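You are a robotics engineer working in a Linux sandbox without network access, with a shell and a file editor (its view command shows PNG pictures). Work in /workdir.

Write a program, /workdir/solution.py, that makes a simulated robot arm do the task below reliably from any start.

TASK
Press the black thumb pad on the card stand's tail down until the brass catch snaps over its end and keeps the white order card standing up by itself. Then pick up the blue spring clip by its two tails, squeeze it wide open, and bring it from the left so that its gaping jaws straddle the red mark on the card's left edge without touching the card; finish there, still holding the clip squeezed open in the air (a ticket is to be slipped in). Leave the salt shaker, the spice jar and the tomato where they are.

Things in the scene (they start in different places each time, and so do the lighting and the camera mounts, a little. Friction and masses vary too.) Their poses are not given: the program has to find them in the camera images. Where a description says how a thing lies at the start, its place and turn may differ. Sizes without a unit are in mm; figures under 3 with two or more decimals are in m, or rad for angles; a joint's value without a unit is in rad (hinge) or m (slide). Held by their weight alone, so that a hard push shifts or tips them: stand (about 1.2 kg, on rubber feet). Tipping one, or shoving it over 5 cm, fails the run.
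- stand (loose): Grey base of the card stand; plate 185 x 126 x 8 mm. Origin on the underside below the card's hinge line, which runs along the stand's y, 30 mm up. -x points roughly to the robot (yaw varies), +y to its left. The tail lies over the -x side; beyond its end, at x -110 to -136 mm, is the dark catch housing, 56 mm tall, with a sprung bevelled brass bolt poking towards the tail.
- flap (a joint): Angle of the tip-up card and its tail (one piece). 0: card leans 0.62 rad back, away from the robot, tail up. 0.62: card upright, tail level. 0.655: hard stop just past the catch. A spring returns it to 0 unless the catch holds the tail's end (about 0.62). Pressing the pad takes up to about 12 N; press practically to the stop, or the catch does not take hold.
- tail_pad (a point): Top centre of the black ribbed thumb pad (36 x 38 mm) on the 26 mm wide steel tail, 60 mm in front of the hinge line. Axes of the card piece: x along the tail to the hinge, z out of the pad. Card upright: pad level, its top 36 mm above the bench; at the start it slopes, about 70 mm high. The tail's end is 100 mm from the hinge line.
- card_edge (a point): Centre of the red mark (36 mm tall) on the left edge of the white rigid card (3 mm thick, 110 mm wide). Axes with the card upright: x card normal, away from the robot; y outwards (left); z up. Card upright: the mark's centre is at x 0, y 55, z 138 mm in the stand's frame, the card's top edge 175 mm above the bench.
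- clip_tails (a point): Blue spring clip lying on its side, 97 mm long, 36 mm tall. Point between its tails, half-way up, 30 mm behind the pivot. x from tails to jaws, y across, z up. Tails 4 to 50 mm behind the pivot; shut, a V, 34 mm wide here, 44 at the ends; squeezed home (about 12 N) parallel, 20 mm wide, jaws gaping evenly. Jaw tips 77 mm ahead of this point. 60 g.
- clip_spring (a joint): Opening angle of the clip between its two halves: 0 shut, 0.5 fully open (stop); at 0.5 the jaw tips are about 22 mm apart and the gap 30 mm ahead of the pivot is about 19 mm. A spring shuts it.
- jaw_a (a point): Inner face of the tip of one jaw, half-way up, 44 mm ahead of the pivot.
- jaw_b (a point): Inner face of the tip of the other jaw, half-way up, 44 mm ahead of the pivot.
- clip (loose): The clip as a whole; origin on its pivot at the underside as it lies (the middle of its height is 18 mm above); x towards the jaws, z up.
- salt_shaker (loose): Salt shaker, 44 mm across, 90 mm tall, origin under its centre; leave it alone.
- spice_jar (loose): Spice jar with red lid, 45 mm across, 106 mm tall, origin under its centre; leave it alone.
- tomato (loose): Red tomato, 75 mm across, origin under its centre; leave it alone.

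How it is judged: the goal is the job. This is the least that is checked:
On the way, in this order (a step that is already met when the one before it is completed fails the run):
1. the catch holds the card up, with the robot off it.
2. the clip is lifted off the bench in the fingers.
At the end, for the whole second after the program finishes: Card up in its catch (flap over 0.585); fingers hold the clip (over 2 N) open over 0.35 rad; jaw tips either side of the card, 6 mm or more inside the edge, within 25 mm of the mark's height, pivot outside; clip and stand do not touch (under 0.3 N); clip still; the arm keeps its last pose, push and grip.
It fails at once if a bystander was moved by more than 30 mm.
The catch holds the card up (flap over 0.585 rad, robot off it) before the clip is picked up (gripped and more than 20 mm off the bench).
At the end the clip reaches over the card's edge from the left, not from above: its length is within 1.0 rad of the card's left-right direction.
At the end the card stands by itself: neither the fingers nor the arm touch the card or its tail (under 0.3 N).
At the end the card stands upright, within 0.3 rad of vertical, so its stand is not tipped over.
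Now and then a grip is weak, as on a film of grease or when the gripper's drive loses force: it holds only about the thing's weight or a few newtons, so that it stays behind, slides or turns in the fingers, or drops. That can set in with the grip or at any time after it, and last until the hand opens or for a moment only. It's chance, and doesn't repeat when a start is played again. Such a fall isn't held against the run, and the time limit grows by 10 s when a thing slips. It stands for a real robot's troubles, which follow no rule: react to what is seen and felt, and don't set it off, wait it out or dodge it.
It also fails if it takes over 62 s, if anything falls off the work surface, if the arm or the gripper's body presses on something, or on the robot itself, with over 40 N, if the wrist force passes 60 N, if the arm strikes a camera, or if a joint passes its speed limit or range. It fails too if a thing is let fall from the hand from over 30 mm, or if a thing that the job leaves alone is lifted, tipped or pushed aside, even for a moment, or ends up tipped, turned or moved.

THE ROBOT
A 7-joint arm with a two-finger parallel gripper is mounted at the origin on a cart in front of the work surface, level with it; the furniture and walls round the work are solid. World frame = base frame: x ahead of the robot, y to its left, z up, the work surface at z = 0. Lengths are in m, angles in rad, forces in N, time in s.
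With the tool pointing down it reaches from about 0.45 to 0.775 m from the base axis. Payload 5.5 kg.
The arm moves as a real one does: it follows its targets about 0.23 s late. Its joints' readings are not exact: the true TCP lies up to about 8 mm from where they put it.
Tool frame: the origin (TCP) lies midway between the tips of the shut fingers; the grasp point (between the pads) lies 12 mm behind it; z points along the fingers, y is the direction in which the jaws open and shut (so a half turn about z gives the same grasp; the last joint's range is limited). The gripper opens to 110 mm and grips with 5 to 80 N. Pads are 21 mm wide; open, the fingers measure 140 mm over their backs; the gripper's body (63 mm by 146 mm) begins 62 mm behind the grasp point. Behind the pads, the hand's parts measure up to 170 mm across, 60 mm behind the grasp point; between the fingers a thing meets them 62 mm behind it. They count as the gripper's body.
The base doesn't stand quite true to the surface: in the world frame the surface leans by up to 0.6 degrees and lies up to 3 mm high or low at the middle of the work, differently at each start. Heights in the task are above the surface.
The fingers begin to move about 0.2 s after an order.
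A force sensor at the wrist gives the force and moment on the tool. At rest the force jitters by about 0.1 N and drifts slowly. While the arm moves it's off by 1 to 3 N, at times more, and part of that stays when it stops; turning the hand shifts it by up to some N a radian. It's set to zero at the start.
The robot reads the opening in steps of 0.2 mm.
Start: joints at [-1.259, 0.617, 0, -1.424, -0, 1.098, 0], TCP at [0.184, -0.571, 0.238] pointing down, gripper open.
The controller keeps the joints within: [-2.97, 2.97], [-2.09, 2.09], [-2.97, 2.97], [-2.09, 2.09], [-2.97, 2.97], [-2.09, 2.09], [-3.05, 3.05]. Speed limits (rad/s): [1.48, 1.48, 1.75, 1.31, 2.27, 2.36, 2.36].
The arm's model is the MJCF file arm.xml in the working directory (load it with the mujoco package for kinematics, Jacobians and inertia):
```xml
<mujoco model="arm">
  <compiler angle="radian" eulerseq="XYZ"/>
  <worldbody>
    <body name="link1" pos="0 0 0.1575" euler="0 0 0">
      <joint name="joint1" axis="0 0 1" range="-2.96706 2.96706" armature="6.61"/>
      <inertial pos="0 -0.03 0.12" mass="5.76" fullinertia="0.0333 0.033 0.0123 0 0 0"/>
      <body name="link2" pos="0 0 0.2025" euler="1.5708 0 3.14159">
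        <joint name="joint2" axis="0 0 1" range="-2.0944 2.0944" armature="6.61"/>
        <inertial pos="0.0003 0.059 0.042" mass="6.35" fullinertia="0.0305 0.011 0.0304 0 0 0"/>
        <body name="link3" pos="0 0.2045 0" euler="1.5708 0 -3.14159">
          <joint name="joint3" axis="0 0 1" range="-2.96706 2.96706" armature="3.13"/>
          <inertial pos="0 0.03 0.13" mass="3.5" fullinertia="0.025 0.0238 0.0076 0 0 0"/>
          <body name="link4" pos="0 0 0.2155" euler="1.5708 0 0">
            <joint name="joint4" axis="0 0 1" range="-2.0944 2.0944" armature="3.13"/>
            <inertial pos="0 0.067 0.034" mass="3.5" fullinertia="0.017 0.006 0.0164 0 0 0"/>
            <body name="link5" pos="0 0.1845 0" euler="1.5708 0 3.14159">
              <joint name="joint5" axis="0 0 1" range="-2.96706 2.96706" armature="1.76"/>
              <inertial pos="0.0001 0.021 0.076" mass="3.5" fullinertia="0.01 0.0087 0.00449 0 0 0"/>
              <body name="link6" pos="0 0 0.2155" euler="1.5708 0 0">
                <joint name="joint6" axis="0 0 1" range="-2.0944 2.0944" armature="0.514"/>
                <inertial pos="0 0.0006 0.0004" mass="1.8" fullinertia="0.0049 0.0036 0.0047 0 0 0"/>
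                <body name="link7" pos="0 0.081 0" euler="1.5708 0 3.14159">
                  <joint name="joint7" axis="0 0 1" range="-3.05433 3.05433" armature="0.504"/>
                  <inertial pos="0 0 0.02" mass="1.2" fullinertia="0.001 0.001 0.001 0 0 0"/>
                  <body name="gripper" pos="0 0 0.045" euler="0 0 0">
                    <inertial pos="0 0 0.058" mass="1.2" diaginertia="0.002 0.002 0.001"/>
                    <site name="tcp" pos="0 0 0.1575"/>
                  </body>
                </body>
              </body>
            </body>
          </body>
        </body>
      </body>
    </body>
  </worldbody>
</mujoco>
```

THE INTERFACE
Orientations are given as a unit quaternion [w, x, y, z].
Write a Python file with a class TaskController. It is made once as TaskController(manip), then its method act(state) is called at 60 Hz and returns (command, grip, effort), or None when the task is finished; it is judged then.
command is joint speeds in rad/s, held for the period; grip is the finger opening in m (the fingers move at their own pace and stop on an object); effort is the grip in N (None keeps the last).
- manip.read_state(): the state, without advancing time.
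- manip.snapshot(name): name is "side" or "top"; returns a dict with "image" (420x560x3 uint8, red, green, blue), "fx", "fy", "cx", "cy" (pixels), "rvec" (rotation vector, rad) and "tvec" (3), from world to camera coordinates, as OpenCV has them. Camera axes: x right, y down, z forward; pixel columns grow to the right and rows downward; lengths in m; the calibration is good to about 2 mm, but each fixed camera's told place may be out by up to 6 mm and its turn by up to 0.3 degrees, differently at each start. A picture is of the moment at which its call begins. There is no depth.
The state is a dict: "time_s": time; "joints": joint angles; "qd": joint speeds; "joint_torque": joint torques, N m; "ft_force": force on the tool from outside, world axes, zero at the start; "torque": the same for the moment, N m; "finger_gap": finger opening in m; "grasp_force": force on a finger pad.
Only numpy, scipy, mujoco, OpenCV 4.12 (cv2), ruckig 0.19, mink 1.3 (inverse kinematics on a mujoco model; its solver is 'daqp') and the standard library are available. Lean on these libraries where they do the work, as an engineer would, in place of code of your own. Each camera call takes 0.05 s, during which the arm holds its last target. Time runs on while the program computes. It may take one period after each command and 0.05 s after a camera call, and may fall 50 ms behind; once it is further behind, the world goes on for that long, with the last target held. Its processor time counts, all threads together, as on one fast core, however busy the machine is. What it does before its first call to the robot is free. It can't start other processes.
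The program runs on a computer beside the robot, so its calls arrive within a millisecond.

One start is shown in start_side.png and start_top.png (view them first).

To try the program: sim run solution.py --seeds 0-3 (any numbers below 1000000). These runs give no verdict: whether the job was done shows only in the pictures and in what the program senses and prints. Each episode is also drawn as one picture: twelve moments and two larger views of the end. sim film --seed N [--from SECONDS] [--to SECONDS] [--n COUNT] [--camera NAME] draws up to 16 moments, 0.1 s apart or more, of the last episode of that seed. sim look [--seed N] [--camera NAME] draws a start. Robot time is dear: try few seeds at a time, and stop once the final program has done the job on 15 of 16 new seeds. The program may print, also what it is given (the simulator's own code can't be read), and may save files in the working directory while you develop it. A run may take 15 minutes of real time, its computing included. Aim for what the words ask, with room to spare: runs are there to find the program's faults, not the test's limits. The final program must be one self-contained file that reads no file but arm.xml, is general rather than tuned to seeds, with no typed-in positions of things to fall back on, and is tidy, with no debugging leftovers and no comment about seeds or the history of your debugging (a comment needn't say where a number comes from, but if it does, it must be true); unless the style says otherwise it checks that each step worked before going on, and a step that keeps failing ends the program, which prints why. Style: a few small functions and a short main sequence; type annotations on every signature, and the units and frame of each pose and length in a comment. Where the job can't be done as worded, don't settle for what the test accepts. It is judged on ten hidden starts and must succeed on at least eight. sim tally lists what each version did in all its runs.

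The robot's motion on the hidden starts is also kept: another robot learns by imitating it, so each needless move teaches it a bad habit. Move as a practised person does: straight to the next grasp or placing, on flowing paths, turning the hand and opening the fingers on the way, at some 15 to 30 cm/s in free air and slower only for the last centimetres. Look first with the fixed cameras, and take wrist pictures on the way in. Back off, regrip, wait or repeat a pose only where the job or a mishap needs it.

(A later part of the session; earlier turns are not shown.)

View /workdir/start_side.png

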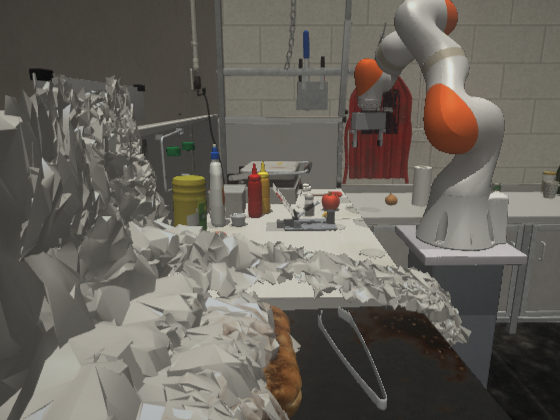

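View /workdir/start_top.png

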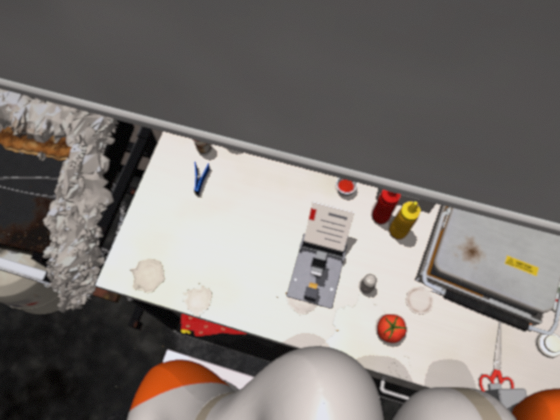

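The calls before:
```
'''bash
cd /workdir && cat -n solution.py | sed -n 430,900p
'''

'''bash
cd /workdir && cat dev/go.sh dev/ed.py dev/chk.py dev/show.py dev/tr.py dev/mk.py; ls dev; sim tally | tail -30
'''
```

```text
   430	        met = meeting(clips, grasp.hand, grasp.opening)
   431	        return -5.0 * (met.any(1) if outcome is None else ~met[:, outcome])
   432	
   433	    return evidence
   434	
   435	
   436	def likely_clips(clues: list[Evidence]) -> Array:
   437	    """Clip poses (n, 3) drawn in proportion to how well they fit all clues (annealed sampling)."""
   438	    def score(clips: Array) -> Array:
   439	        outside = ((clips < SEARCH_LOW) | (clips > SEARCH_HIGH))[:, :2].any(1)
   440	        return sum(clue(clips) for clue in clues) - 100.0 * outside
   441	
   442	    clips = random.uniform(SEARCH_LOW, SEARCH_HIGH, (20000, 3))
   443	    scores, before = score(clips), 0.0
   444	    for sharpness, step in ((0.15, 1.0), (0.3, 0.6), (0.6, 0.35), (1.0, 0.2)):
   445	        weights = np.exp((sharpness - before) * (scores - scores.max()))
   446	        chosen = random.choice(len(clips), 800, p=weights / weights.sum())
   447	        clips, scores, before = clips[chosen], scores[chosen], sharpness
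   448	        for _ in range(6):
   449	            trials = clips + step * random.normal(size=clips.shape) * [0.006, 0.006, 0.12]
   450	            trial_scores = score(trials)
   451	            taken = np.log(random.random(len(clips))) < sharpness * (trial_scores - scores)
   452	            clips[taken], scores[taken] = trials[taken], trial_scores[taken]
   453	    return clips
   454	
   455	
   456	def grasp_pose(clip: Array, bench: float) -> Array:
   457	    """Hand pose for a clip pose. Far out, the hand leans away from what stands behind the clip."""
   458	    yaw = (clip[2] - 0.4) % (2 * np.pi) + 0.4
   459	    lean = np.interp(clip[0], [0.56, 0.62], [0.0, 0.35]) * (np.cos(yaw) < -0.5)
   460	    return np.r_[clip[:2] + GRASP_AHEAD * turn(yaw)[:2, 0], bench + GRASP_HEIGHT, yaw, lean]
   461	
   462	
   463	def safe_pinch(clip: Array, stand: Array) -> Array:
   464	    """Hand pose near a clip pose at which the open hand clears the stand and the bench's far side."""
   465	    pinch = grasp_pose(np.r_[min(clip[0], PINCH_REACH), clip[1:]], stand[2])
   466	    left = turn(stand[3])[:, 1]
   467	    half_hand = np.abs(left @ turn(pinch[3])) @ [0.035, 0.085, 0.0]
   468	    pinch[:3] += left * max(0.07 + half_hand - left @ (pinch[:3] - stand[:3]), 0.0)
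   469	    return pinch
   470	
   471	
   472	def plan_grasp(clips: Array, stand: Array) -> Grasp:
   473	    """A grasp by the tails or, if the clip's place is in doubt, the pinch likeliest to catch it."""
   474	    mean = np.r_[clips[:, :2].mean(0), np.angle(np.exp(1j * clips[:, 2]).mean())]
   475	    for opening in (0.08, WIDE_OPEN):
   476	        grasp = grasp_pose(mean, stand[2])
   477	        if meeting(clips, grasp, opening - 0.015)[:, 2].mean() > 0.97 and clips[:, :2].std(0).max() < 0.015:
   478	            return Grasp(grasp, opening, True)
   479	    pivots = lay_out(clips[:100], np.array([[0.012, 0.0, 0.0]]))[:, 0, :2]
   480	    pinches = [safe_pinch(np.r_[place, mean[2]], stand) for place in (mean[:2], *pivots)]
   481	    chances = np.array([meeting(clips[:300], pinch, WIDE_OPEN)[:, 2].mean() for pinch in pinches])
   482	    chances[0] *= 1.15        # the mean is also the likeliest to be by the tails
   483	    return Grasp(pinches[chances.argmax()], WIDE_OPEN, False)
   484	
   485	
   486	# ------------------------------------------------------------------------ the clip in the hand
   487	
   488	@dataclass
   489	class Hold:
   490	    """How the clip sits in the fingers."""
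   491	    ahead: float      # the point between the tails from the grasp point, along the clip's x
   492	    above: float      # the same along the clip's z
   493	    pitch: float      # the clip's x axis below the tool's x axis
   494	    skew: float = 0.0     # the clip's x axis to the left of the tool's x axis
   495	    match: float = 1.0    # overlap, 0 to 1, of the blue seen and the blue expected
   496	
   497	
   498	def held_parts(hand: Array, gap: float, hold: Hold, eye: Array) -> Parts:
   499	    """Fingers and open clip in the base frame, far parts first; the colour is 255 where blue."""
   500	    tool, clip = turn(hand[3], hand[4]), turn(hand[3] + hold.skew, hand[4] + hold.pitch)
   501	    fingers = np.array([FINGER + [0.0, side * (gap / 2 + 0.006), 0.0] for side in (-1, 1)])
   502	    corners = np.concatenate([fingers @ tool.T, (OPEN_CLIP[0] + [hold.ahead, 0.0, hold.above]) @ clip.T])
   503	    order = np.argsort(corners[:, ::2, :2].mean(1) @ (eye - hand[:3])[:2])
   504	    return corners[order] + hand[:3], np.vstack([np.zeros((2, 1)), OPEN_CLIP[1]])[order]
   505	
   506	
   507	def blue_outline(side: Picture, hand: Array, gap: float, hold: Hold, window: tuple[slice, slice]) -> Array:
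   508	    """The blue, 0 to 1, that the held clip would show in the window."""
   509	    drawn = side.draw(held_parts(hand, gap, hold, side.eye), window, 0, 0.0)
   510	    return cv2.GaussianBlur(drawn / 255, (0, 0), 0.8)
   511	
   512	
   513	def blue_seen(side: Picture, window: tuple[slice, slice]) -> Array:
   514	    return cv2.GaussianBlur(blueness(side.rgb[window], 0.04, 0.16), (0, 0), 0.9)
   515	
   516	
   517	def guess_hold(side: Picture, hand: Array) -> Hold:
   518	    """A rough hold from a broadside picture, however the clip has slid or turned."""
   519	    window = side.window(hand[:3], 50)
   520	    real, tries = blue_seen(side, window), []
   521	    for pitch in np.arange(-0.4, 1.9, 0.15):
   522	        axes = turn(hand[3], pitch)
   523	        centred = hand[:3] + (OPEN_CLIP[0] - [0.028, 0.0, 0.0]) @ axes.T
   524	        model = side.draw((centred, 0 * OPEN_CLIP[1] + 255), window, 0, 0.0)[25:-25, 25:-25]
   525	        scores = cv2.matchTemplate(real, cv2.GaussianBlur(model, (0, 0), 1.5), cv2.TM_CCORR)
   526	        _, score, _, place = cv2.minMaxLoc(scores)
   527	        pixels_per_m = (side.project(hand[:3] + 0.01 * axes.T[::2]) - side.project(hand[:3])).T / 0.01
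   528	        ahead, above = np.linalg.lstsq(pixels_per_m, np.array(place) - 25.0)[0]
   529	        tries.append((score / model.sum(), Hold(ahead - 0.028, above, pitch - hand[4])))
   530	    return max(tries, key=lambda entry: entry[0])[1]
   531	
   532	
   533	def fit_hold(side: Picture, hand: Array, gap: float, hold: Hold, offset: Array,
   534	             doubt: Array) -> tuple[Hold, Array]:
   535	    """The hold and the side camera's offset; `doubt` is for ahead, above, pitch, skew, offset x, z."""
   536	    corners, colours = held_parts(hand + np.r_[offset, 0, 0], gap, hold, side.eye)
   537	    window = side.window(corners[colours[:, 0] > 0], 8)
   538	    real = blue_seen(side, window)
   539	
   540	    def model(values: Array) -> Array:
   541	        return blue_outline(side, hand + [values[4], 0, values[5], 0, 0], gap, Hold(*values[:4]), window)
   542	
   543	    start = np.array([hold.ahead, hold.above, hold.pitch, hold.skew, offset[0], offset[2]])
   544	    best = refine(lambda values: 3.0 * (model(values) - real), start, doubt,
   545	                  np.array([0.0013, 0.0013, 0.025, 0.02, 0.0013, 0.0013]))
   546	    drawn = model(best)
   547	    match = 2 * (drawn * real).sum() / ((drawn**2).sum() + (real**2).sum() + 1e-6)
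   548	    return Hold(*best[:4], match), np.array([best[4], 0.0, best[5]])
   549	
   550	
   551	def measure_hold(side: Picture, hand: Array, gap: float, expected: Hold, offset: Array) -> tuple[Hold, Array]:
   552	    """The hold and the side camera's offset from a broadside picture."""
   553	    doubt = np.array([0.02, 0.02, 0.3, 0.002, 0.008, 0.008])
   554	    fits = [fit_hold(side, hand, gap, expected, offset, doubt)]
   555	    if fits[0][0].match < 0.97:
   556	        fits.append(fit_hold(side, hand, gap, guess_hold(side, hand + np.r_[offset, 0, 0]), offset, doubt))
   557	    return max(fits, key=lambda fit: fit[0].match)
   558	
   559	
   560	def measure_skew(side: Picture, hand: Array, gap: float, hold: Hold, offset: Array) -> tuple[Hold, Array]:
   561	    """The hold and the offset from a picture from behind. A clip jammed askew widens the finger gap."""
   562	    jam = np.interp(gap - SQUEEZED_GAP, [0.0001, 0.0006], [0.0, 0.09])
   563	    doubt = np.array([0.0003, 0.0003, 0.03, 0.004 + 0.1 * jam, 0.003, 0.002])
   564	    fits = [fit_hold(side, hand, gap, replace(hold, skew=skew), offset, doubt) for skew in {-jam, jam}]
   565	    return max(fits, key=lambda fit: fit[0].match)
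   566	
   567	
   568	# ----------------------------------------------------------------------------------- the arm
   569	
   570	class Arm:
   571	    """Smooth moves between hand poses, the gripper's orders and the robot's senses."""
   572	
   573	    def __init__(self, manip: Any) -> None:
   574	        model = mujoco.MjModel.from_xml_path("arm.xml")
   575	        self.target, self.measured = mink.Configuration(model), mink.Configuration(model)
   576	        self.tool = mink.FrameTask("tcp", "site", position_cost=1.0, orientation_cost=0.3)
   577	        self.elbow_up = mink.PostureTask(model, cost=[0, 0, 0.02, 0, 0, 0, 0])
   578	        self.elbow_up.set_target(np.zeros(7))
   579	        self.limits = [mink.ConfigurationLimit(model, min_distance_from_limits=0.015)]
   580	        self.manip = manip
   581	        self.pose = np.array([0.0, 0.0, 0.0, np.pi, 0.0])       # hand pose ordered
   582	        self.sense(manip.read_state())
   583	        self.target.update(self.state["joints"])
   584	        self.halt()
   585	        self.opening, self.effort = self.gap, GRIP_FORCE
   586	
   587	    def sense(self, state: dict) -> None:
   588	        self.state, self.gap = state, state["finger_gap"]
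   589	        self.measured.update(state["joints"])
   590	        tcp = self.measured.get_transform_frame_to_world("tcp", "site")
   591	        axes = tcp.rotation().as_matrix()
   592	        yaw = np.arctan2(axes[1, 0], axes[0, 0])
   593	        yaw += 2 * np.pi * np.round((self.pose[3] - yaw) / (2 * np.pi))
   594	        self.hand = np.r_[tcp.translation() - TIP * axes[:, 2], yaw, -np.arcsin(axes[2, 0])]
   595	
   596	    def look(self, camera: str) -> Picture:
   597	        """A picture; `hand` and `gap` are then those of its moment."""
   598	        self.sense(self.manip.read_state())
   599	        return Picture(self.manip.snapshot(camera))
   600	
   601	    def halt(self) -> None:
   602	        """Take the target back to where the lagging arm is now."""
   603	        self.pose, self.velocity, self.acceleration = self.hand.copy(), np.zeros(5), np.zeros(5)
   604	
   605	    def step(self) -> Array:
   606	        """Joint speeds that take the arm's target to the ordered hand pose."""
   607	        axes = turn(self.pose[3], self.pose[4]) @ np.diag([1.0, -1.0, -1.0])
   608	        self.tool.set_target(mink.SE3.from_rotation_and_translation(
   609	            mink.SO3.from_matrix(axes), self.pose[:3] + TIP * axes[:, 2]))
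   610	        speeds = mink.solve_ik(self.target, [self.tool, self.elbow_up], PERIOD, "daqp", damping=1e-6,
   611	                               limits=self.limits)
   612	        speeds /= max(1.0, (np.abs(speeds) / JOINT_SPEEDS).max())
   613	        self.target.integrate_inplace(speeds, PERIOD)
   614	        return speeds
   615	
   616	    def move(self, goal: Array, speed: float = FREE_SPEED, blend: float = 0.0,
   617	             until: Callable[[], bool] = lambda: False, sinking: float = 0.0) -> Motion:
   618	        """Head for a hand pose; returns whether `until` came true on the way.
   619	
   620	        The next move takes over `blend` short of the goal, or at the goal with a downward speed
   621	        of `sinking`, m/s.
   622	        """
   623	        way = np.abs(goal[:3] - self.pose[:3]) + 1e-6
   624	        plan, path = InputParameter(5), Trajectory(5)
   625	        plan.current_position, plan.target_position = self.pose, goal
   626	        plan.target_velocity = [0.0, 0.0, -sinking, 0.0, 0.0]
   627	        plan.current_velocity, plan.current_acceleration = self.velocity, self.acceleration
   628	        plan.max_velocity = [speed * way.max() / np.linalg.norm(way)] * 3 + [1.5, 0.9]
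   629	        plan.max_acceleration, plan.max_jerk = [0.9] * 3 + [5.0, 3.0], [7.0] * 3 + [35.0, 20.0]
   630	        plan.synchronization = Synchronization.Phase
   631	        Ruckig(5).calculate(plan, path)
   632	        for time in np.arange(0.0, path.duration, PERIOD) + PERIOD:
   633	            if until():
   634	                return True
   635	            if np.linalg.norm(goal[:3] - self.pose[:3]) < blend:
   636	                break
   637	            self.pose, self.velocity, self.acceleration = map(np.array, path.at_time(min(time, path.duration)))
   638	            yield self.step()
   639	        return False
   640	
   641	    def stay(self, seconds: float, until: Callable[[], bool] = lambda: False) -> Motion:
   642	        """Keep the target for at most this long; returns whether `until` came true."""
   643	        for _ in range(round(seconds / PERIOD)):
   644	            if until():
   645	                return True
   646	            yield self.step()
   647	        return False
   648	
   649	    def arrive(self, within: float, until: Callable[[], bool] = lambda: False) -> Motion:
   650	        """Let the arm catch up with its target; returns whether `until` came true first."""
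   651	        yield from self.stay(1.0, lambda: until() or np.linalg.norm(self.hand[:3] - self.pose[:3]) < within)
   652	        return until()
   653	
   654	    def feeler(self, name: str) -> Callable[[], Array]:
   655	        """A function that gives the change from now on in "ft_force" or "torque"."""
   656	        zero = self.state[name].copy()
   657	        return lambda: self.state[name] - zero
   658	
   659	
   660	# ----------------------------------------------------------------------------------- the job
   661	
   662	class TaskController:
   663	    def __init__(self, manip: Any) -> None:
   664	        self.arm = Arm(manip)
   665	        self.motion = self.job()
   666	
   667	    def act(self, state: dict) -> tuple[Array, float, float] | None:
   668	        self.arm.sense(state)
   669	        try:
   670	            return next(self.motion), self.arm.opening, self.arm.effort
   671	        except StopIteration:
   672	            return None
   673	        except Failure as reason:
   674	            print(f"Stopped: {reason}.")
   675	            return None
   676	
   677	    def job(self) -> Motion:
   678	        clues = self.survey()
   679	        grasp = plan_grasp(likely_clips(clues), self.scene.stand())
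   680	        yield from self.latch_card()
   681	        grasp.hand[2] += self.scene.bench
   682	        yield from self.leave_stand(grasp)
   683	        for _ in range(5):
   684	            yield from self.pick_clip(clues, grasp)
   685	            if (yield from self.lift_clip()) and (yield from self.present_clip()):
   686	                print("Done: the card is latched and the open clip straddles its mark.")
   687	                return
   688	            clues, grasp = yield from self.put_down()
   689	        raise Failure("the clip would not stay properly in the fingers")
   690	
   691	    def survey(self) -> list[Evidence]:
   692	        """Find the stand; returns the clues to where the clip is."""
   693	        top, side = self.arm.look("top"), self.arm.look("side")
   694	        from_side = stand_from_side(side)
   695	        from_top = stand_from_top(top, clear_of_shelf(top), from_side)
   696	        if from_top is not None:        # the top camera is the better judge of the yaw
   697	            from_side = with_yaw(side, from_side, from_top[3])
   698	        self.scene = Scene(side.eye, from_side, from_top)
   699	        return [left_of(self.scene.stand()), *self.camera_clues(top, side)]
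   700	
   701	    def camera_clues(self, top: Picture, side: Picture) -> list[Evidence]:
   702	        """Each camera is taken to misplace the clip as it does the stand."""
   703	        best = self.scene.stand()
   704	        offsets = [np.zeros(3) if pose is None else on_stand(pose, STAND_MIDDLE) - on_stand(best, STAND_MIDDLE)
   705	                   for pose in (self.scene.from_top, self.scene.from_side)]
   706	        return [seen_from_top(top, offsets[0] + [0.0, 0.0, best[2]]),
   707	                seen_from_side(side, offsets[1] + [0.0, 0.0, best[2]])]
   708	
   709	    def at_stand(self, x: float, y: float, z: float) -> Array:
   710	        """Hand pose, square to the stand, with the fingertips at a point of the stand's frame."""
   711	        stand = self.scene.stand()
   712	        return np.r_[on_stand(stand, [x, y, z + TIP]), stand[3] + np.pi, 0.0]
   713	
   714	    def latch_card(self) -> Motion:
   715	        """Press the pad to the stop and rise; a pad that follows the fingers up is not latched."""
   716	        arm = self.arm
   717	        arm.opening = 0.0 if self.scene.from_top is not None else 0.026   # spread if y is in doubt
   718	        yield from arm.move(self.at_stand(-0.04, 0.0, 0.135), blend=0.065)
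   719	        for stop_force in (14.0, 24.0, 32.0):
   720	            stop = yield from self.press_pad(stop_force)
   721	            yield from arm.move(self.at_stand(-0.062, 0.0, 0.1), 0.2, until=lambda: arm.hand[2] > stop + 0.008)
   722	            yield from arm.stay(0.3, lambda: arm.hand[2] > stop + 0.008)
   723	            if arm.state["grasp_force"] < 0.3:
   724	                self.scene.bench = stop - TIP - PAD_AT_STOP
   725	                return
   726	        raise Failure("the catch does not take hold")
   727	
   728	    def press_pad(self, stop_force: float) -> Motion:
   729	        """Follow the pad's arc, through the bolt, to the stop; returns the grasp point's height there."""
   730	        arm, bolt = self.arm, -np.inf
   731	        yield from arm.move(self.at_stand(-0.039, 0.0, 0.085), 0.2, sinking=0.06)
   732	        force = arm.feeler("ft_force")
   733	
   734	        def home() -> bool:
   735	            nonlocal bolt     # the height at which the tail met the bolt, 12 mm above the stop
   736	            bolt = max(bolt, arm.hand[2]) if force()[2] > 8.0 else bolt
   737	            return force()[2] > (stop_force if arm.hand[2] < bolt - 0.0085 else 32.0)
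   738	
   739	        if not ((yield from arm.move(self.at_stand(-0.058, 0.0, 0.046), 0.08, until=home, sinking=0.012))
   740	                or (yield from arm.move(self.at_stand(-0.064, 0.0, 0.018), 0.013, until=home))):
   741	            raise Failure("the fingers went down beside the thumb pad")
   742	        arm.halt()
   743	        return arm.hand[2]
   744	
   745	    def leave_stand(self, grasp: Grasp) -> Motion:
   746	        """Pass in front of the card to its left side, opening the fingers."""
   747	        self.arm.opening = grasp.opening
   748	        stand = self.scene.stand()
   749	        x, y, _ = (grasp.hand[:3] - stand[:3]) @ turn(stand[3])
   750	        yield from self.arm.move(self.at_stand(min(-0.06, (x - 0.06) / 2), min(0.15, 0.8 * y), 0.1), blend=0.05)
   751	
   752	    def pick_clip(self, clues: list[Evidence], grasp: Grasp) -> Motion:
   753	        """Close the fingers on the clip. Where no camera sees it, each miss narrows the search."""
   754	        arm = self.arm
   755	        for _ in range(10):
   756	            arm.opening, arm.effort = grasp.opening, GRIP_FORCE
   757	            outcome = yield from self.lower_fingers(grasp.hand, grasp.sure)
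   758	            if outcome is None:
   759	                yield from self.squeeze()
   760	                if not self.hand_empty():
   761	                    self.grasp = grasp.hand
   762	                    return
   763	            print("The clip was not between the fingers; searching on.")
   764	            if grasp.sure:
   765	                clues, grasp = yield from self.look_for_clip()
   766	            else:
   767	                clues = clues + [felt(grasp, outcome)]
   768	                grasp = plan_grasp(likely_clips(clues), self.scene.stand())
   769	        raise Failure("the clip cannot be found")
   770	
   771	    def squeeze(self) -> Motion:
   772	        """Close the fingers slowly enough for the clip to slide into line between them."""
   773	        arm = self.arm
   774	        while arm.opening > 0.0:
   775	            arm.opening = max(arm.opening - (0.2 if arm.opening > 0.06 else 0.1) * PERIOD, 0.0)
   776	            yield arm.step()
   777	        yield from arm.stay(0.5, lambda: self.hand_empty() or arm.state["grasp_force"] > 0.9 * GRIP_FORCE)
   778	
   779	    def lower_fingers(self, grasp: Array, sure: bool) -> Motion:
   780	        """Take the open fingers to a hand pose; returns which one (0, 1) landed on something, if any."""
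   781	        arm, hover = self.arm, np.array([0.0, 0.0, 0.055, 0.0, 0.0])
   782	        sideways = (grasp[:3] - arm.pose[:3]) @ turn(grasp[3])[:, 1]
   783	        low = arm.pose[2] < grasp[2] + 0.03
   784	        if not (sure and low and abs(sideways) < 0.012 and abs(grasp[3] - arm.pose[3]) < 0.2):
   785	            if low:
   786	                yield from arm.move(np.r_[arm.pose[:2], grasp[2], arm.pose[3:]] + hover, blend=0.015)
   787	            yield from arm.move(grasp + hover, blend=0.02)
   788	        torque = arm.feeler("torque")
   789	
   790	        def touch() -> bool:
   791	            return arm.state["grasp_force"] > 1.0 and arm.gap > 0.07
   792	
   793	        if not sure:
   794	            yield from arm.move(grasp + 0.5 * hover, 0.12, sinking=0.024)
   795	        if (yield from arm.move(grasp, 0.09 if sure else 0.025, until=touch)):
   796	            arm.halt()
   797	            yield from arm.stay(0.05)
   798	            return int(torque() @ turn(grasp[3])[:, 0] > 0)
   799	        return None
   800	
   801	    def hand_empty(self) -> bool:
   802	        return self.arm.gap < 0.004
   803	
   804	    def squeeze_lost(self) -> bool:
   805	        return abs(self.arm.gap - SQUEEZED_GAP) > 0.002
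   806	
   807	    def beside_mark(self, depth: float) -> Array:
   808	        """Hand pose that holds the clip level, with its jaw tips this far inside the card's edge."""
   809	        yaw, hold = self.scene.stand()[3] + END_ON, self.hold
   810	        place = self.scene.mark() + turn(yaw) @ [depth - CLIP_REACH - hold.ahead, 0.0, -hold.above]
   811	        return np.r_[place, yaw - hold.skew, -hold.pitch]
   812	
   813	    def inspect_hold(self) -> None:
   814	        """Measure the hold from a picture of the clip's broad side."""
   815	        side = self.arm.look("side")
   816	        hand, gap = self.arm.hand, self.arm.gap
   817	        self.hold, offset = measure_hold(side, hand, gap, self.hold, self.scene.side_offset())
   818	        if self.hold_good():
   819	            self.scene.offset = offset
   820	
   821	    def hold_good(self) -> bool:
   822	        hold = self.hold
   823	        return (not self.squeeze_lost() and hold.match > 0.85 and abs(hold.ahead) < 0.014
   824	                and -0.014 < hold.above < 0.008 and abs(hold.pitch + self.grasp[4]) < 0.15)
   825	
   826	    def lift_clip(self) -> Motion:
   827	        """Lift the clip towards the card and check the hold on the way; returns whether it is good."""
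   828	        arm = self.arm
   829	        self.hold = Hold(0.0, CLIP_MIDDLE - GRASP_HEIGHT, -self.grasp[4])
   830	        if arm.state["grasp_force"] < 0.5 * GRIP_FORCE:
   831	            return False
   832	        goal = self.beside_mark(-STAND_OFF - 0.01)
   833	        if abs(arm.pose[3] - END_ON) < 0.7:       # it must first show its broad side to the camera
   834	            goal[3] = END_ON - 0.9
   835	
   836	        def shown() -> bool:
   837	            return self.hand_empty() or (arm.hand[2] > goal[2] - 0.005 and 0.4 < abs(arm.hand[3] - END_ON) < 1.27)
   838	
   839	        yield from arm.move(np.r_[arm.pose[:2], goal[2], arm.pose[3:]], blend=0.045)
   840	        yield from arm.move(goal, until=shown)
   841	        yield from arm.arrive(0.003, shown)
   842	        if not self.hand_empty():
   843	            self.inspect_hold()
   844	        return self.hold_good()
   845	
   846	    def still_held(self) -> bool:
   847	        """Check the hold from behind the clip, which also lines the clip up with the card."""
   848	        side, before = self.arm.look("side"), self.hold
   849	        hold, offset = measure_skew(side, self.arm.hand, self.arm.gap, before, self.scene.offset)
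   850	        if (self.squeeze_lost() or hold.match < 0.8 or abs(hold.pitch - before.pitch) > 0.1
   851	                or abs(offset[2] - self.scene.offset[2]) > 0.006):
   852	            return False
   853	        self.hold, self.scene.offset = replace(before, skew=hold.skew), offset
   854	        return True
   855	
   856	    def present_clip(self) -> Motion:
   857	        """Bring the clip to the card; returns False if the hold goes bad on the way."""
   858	        aim = np.zeros(5)
   859	        for _ in range(4):
   860	            push = yield from self.straddle_mark(aim)
   861	            if push is not None:
   862	                print("The clip touched the card; backing off.")
   863	                across = turn(self.arm.pose[3])[:, 1]
   864	                aim[:3] += 0.004 * across * (push @ across)
   865	            elif self.at_mark() and self.still_held():
   866	                return True
   867	            elif not (yield from self.recheck_hold()):
   868	                return False
   869	        raise Failure("the clip cannot be brought round the card cleanly")
   870	
   871	    def straddle_mark(self, aim: Array) -> Motion:
   872	        """Line the jaws up and slide them round the mark, with `aim` added to the hand poses.
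   873	
   874	        Stops short at a slip or a touch. Returns the direction of the card's push, if any.
   875	        """
   876	        arm = self.arm
   877	        yield from arm.move(self.beside_mark(-STAND_OFF) + aim, until=self.squeeze_lost)
   878	        if (yield from arm.arrive(0.004, self.squeeze_lost)) or not self.still_held():
   879	            return None
   880	        torque = arm.feeler("torque")
   881	
   882	        def trouble() -> bool:
   883	            return self.squeeze_lost() or np.linalg.norm(torque()[:2]) > 0.2
   884	
   885	        yield from arm.move(self.beside_mark(-0.012) + aim, 0.06, blend=0.003)
   886	        if not ((yield from arm.move(self.beside_mark(BITE) + aim, 0.055, until=trouble))
   887	                or (yield from arm.arrive(0.0005, trouble))):
   888	            return None
   889	        arm.halt()
   890	        push = np.cross(torque(), [0.0, 0.0, -1.0])
   891	        return None if self.squeeze_lost() else push / np.linalg.norm(push)
   892	
   893	    def depth(self) -> float:
   894	        """How far the jaw tips are inside the card's edge."""
   895	        return (self.beside_mark(0.0)[:3] - self.arm.hand[:3]) @ turn(self.scene.stand()[3])[:, 1]
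   896	
   897	    def at_mark(self) -> bool:
   898	        return self.depth() > BITE - 0.003 and not self.squeeze_lost()
   899	
   900	    def recheck_hold(self) -> Motion:
```

```text
cd /workdir; cat solution.py dev/hook.py $2 > dev/try.py; rm -f runs/r_*; sim run dev/try.py --seeds $1
import re
def sub(a,b,n=1):
    s=open('/workdir/solution.py').read(); assert s.count(a)>=1,a; assert n==0 or s.count(a)==n,(s.count(a),a); open('/workdir/solution.py','w').write(s.replace(a,b))
def func(name,new,indent=''):
    s=open('/workdir/solution.py').read()
    m=re.search(r'^'+indent+r'(def|class) '+name+r'\b.*?(?=\n\n'+('\n' if not indent else '(?:'+indent+r'def |\n\S)')+r'|\Z)',s,re.S|re.M); assert m,name
    open('/workdir/solution.py','w').write(s[:m.start()]+new.strip('\n')+s[m.end():])
import sys,pickle,glob; sys.path.insert(0,'/workdir')
from solution import *; sys.modules['program']=sys.modules['solution']
from per import sheet
np.set_printoptions(precision=3,suppress=True,linewidth=170)
ims=[]
for f in sorted(glob.glob('/workdir/runs/r_*')):
    L=pickle.load(open(f,'rb')); lg=L['log']
    t=np.array([l[0]['time_s'] for l in lg]); F=np.array([l[0]['ft_force'] for l in lg]); g=np.array([l[0]['grasp_force'] for l in lg]); H=np.array([l[2] for l in lg]); q=np.array([l[0]['joints'] for l in lg])
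    k=np.argmax(F[:,2]*(t<8)); after=t>t[k]+.6
    from scipy.ndimage import median_filter
    dF=np.linalg.norm(F-median_filter(F,(45,1)),axis=1); free=after&(g<.1)
    v=np.linalg.norm(np.diff(H[:,:3],axis=0),axis=1)/np.diff(t)
    st=[(round(float(t[i]),1),round(float(x),2)) for i,x in enumerate(np.diff(t)) if x>.075]
    print(f[-11:-4],'press %.1f'%F[k,2],'free dF %.1f @%.1f'%(dF[free].max(),t[free][dF[free].argmax()]),'vmax %.2f'%v.max(),'q4 %.3f q7 %.2f q3 %.2f'%(abs(q[:,3]).max(),abs(q[:,6]).max(),abs(q[:,2]).max()),'stalls',st)
    a,b=L['pics'][1][4]['image'],L['pics'][-1][4]['image']
    d=np.dstack([a[...,0],b[...,1],b[...,2]])[170:270,180:370]
    im=cv2.resize(np.hstack([a[170:270,180:370],b[170:270,180:370]]),None,fx=2.6,fy=2.6); cv2.putText(im,f[-11:-4],(5,20),0,.7,(255,255,0),2); ims.append(im)
sheet(ims,2,'/workdir/pics/b.png')
import sys,pickle,glob; sys.path.insert(0,'/workdir')
from solution import *; sys.modules['program']=sys.modules['solution']
from per import sheet
np.set_printoptions(precision=4,suppress=True,linewidth=170)
ims=[]
for f in sorted(glob.glob('/workdir/runs/r_*')):
    L=pickle.load(open(f,'rb')); row=[]
    ev=dict(L['ev']); idx=sorted(ev); idx=idx[:2]+[len(L['pics'])-1]
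    for i in idx:
        cam,t,hand,gap,shot=L['pics'][i]; p=Picture(shot); uv=p.project(hand[:3]).astype(int); k=8
        w=(slice(uv[1]-25,uv[1]+50),slice(uv[0]-25,uv[0]+50))
        im=cv2.resize(shot['image'][w],None,fx=k,fy=k,interpolation=0)
        if i in ev:
            h,off=ev[i]; m=p.draw(held_parts(hand+np.r_[off,0,0],gap,h,p.eye),w,0,0); m=cv2.resize(m,None,fx=k,fy=k)>128
            im[cv2.morphologyEx(m.astype('uint8'),cv2.MORPH_GRADIENT,np.ones((2,2)))>0]=(0,255,0)
        cv2.putText(im,'%.1f'%t+f[-11:-4],(5,20),0,.7,(255,255,0),2); row.append(im)
    cam,t,hand,gap,shot=L['pics'][-2]; p=Picture(shot); uv=p.project(hand[:3]).astype(int)
    row.append(cv2.resize(shot['image'][uv[1]-25:uv[1]+50,uv[0]-10:uv[0]+65],None,fx=8,fy=8,interpolation=0))
    ims+=row+[row[0]*0]*(4-len(row))
sheet(ims,4,'/workdir/pics/a.png')
import sys,pickle,glob,numpy as np
sys.path.insert(0,'/workdir'); import solution; sys.modules['program']=solution
np.set_printoptions(precision=4,suppress=True,linewidth=170)
f=sorted(glob.glob('/workdir/runs/r_*'+sys.argv[1]+'*'))[0]; L=pickle.load(open(f,'rb'))
for st,p,h,o,v in L['log'][::int(sys.argv[4])]:
    if float(sys.argv[2])<st['time_s']<float(sys.argv[3]): print('%.2f'%st['time_s'],p[:3],h,st['ft_force'].round(1),st['torque'].round(2),round(st['finger_gap'],4),round(st['grasp_force'],1))
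import pickle,sys
T=eval(sys.argv[1]); K={s:float(pickle.load(open('/workdir/data/g%02d.pkl'%s,'rb'))['top'][0]['tvec'][0]) for s in T}
open('/workdir/dev/f.py','w').write(open('/workdir/dev/fault.py').read()+f'TABLE={T}\n_KEYS={K}\n')
G.json
chk.py
e1.py
e2.py
e3.py
e4.py
e5.py
e6.py
e7.py
ed.py
ex1.py
ex1_body.py
f.py
fault.py
go.sh
grab.py
hook.py
id.py
mk.py
name.py
p1.py
per.py
pics
probe.py
re1.py
re2.py
re3.py
show.py
t1.py
t2.py
t3.py
t4.py
t5.py
t6.py
t7.py
tr.py
try.py
v1.py
v2.py
v3.py
v4.py
v5.py
version 1, dev/grab.py: 12 runs, on seeds 0-11; peak wrist force 0 N, highest fall 0 mm, largest shift of a thing to be left alone 1 mm
version 2, dev/grab.py: 24 runs, on seeds 13,20-23,25,28-29,34,37,41,44,47,50,52,56,58,64-70; peak wrist force 0 N, highest fall 0 mm, largest shift of a thing to be left alone 2 mm
version 3, dev/ex1.py: 1 runs, on seeds 8; peak wrist force 26 N, highest fall 0 mm, largest shift of a thing to be left alone 1 mm
version 4, dev/try.py: 3 runs, on seeds 0,9,11; peak wrist force 42 N, highest fall 0 mm, largest shift of a thing to be left alone 1 mm
version 5, dev/try.py: 4 runs, on seeds 0,2,9,47; peak wrist force 32 N, highest fall 4 mm, largest shift of a thing to be left alone 1 mm
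version 6, dev/try.py: 6 runs, on seeds 3,6,9,22,58,64; peak wrist force 30 N, highest fall 0 mm, largest shift of a thing to be left alone 12 mm
version 7, dev/try.py: 4 runs, on seeds 5,7-8,11; peak wrist force 50 N, highest fall 74 mm, largest shift of a thing to be left alone 1 mm
version 8, dev/try.py: 4 runs, on seeds 7,10,25,52; peak wrist force 32 N, highest fall 85 mm, largest shift of a thing to be left alone 2 mm
version 9, dev/try.py: 7 runs, on seeds 1,21,29,41,65,67,69; peak wrist force 37 N, highest fall 6 mm, largest shift of a thing to be left alone 2 mm
The program as it stands hasn't run.
```

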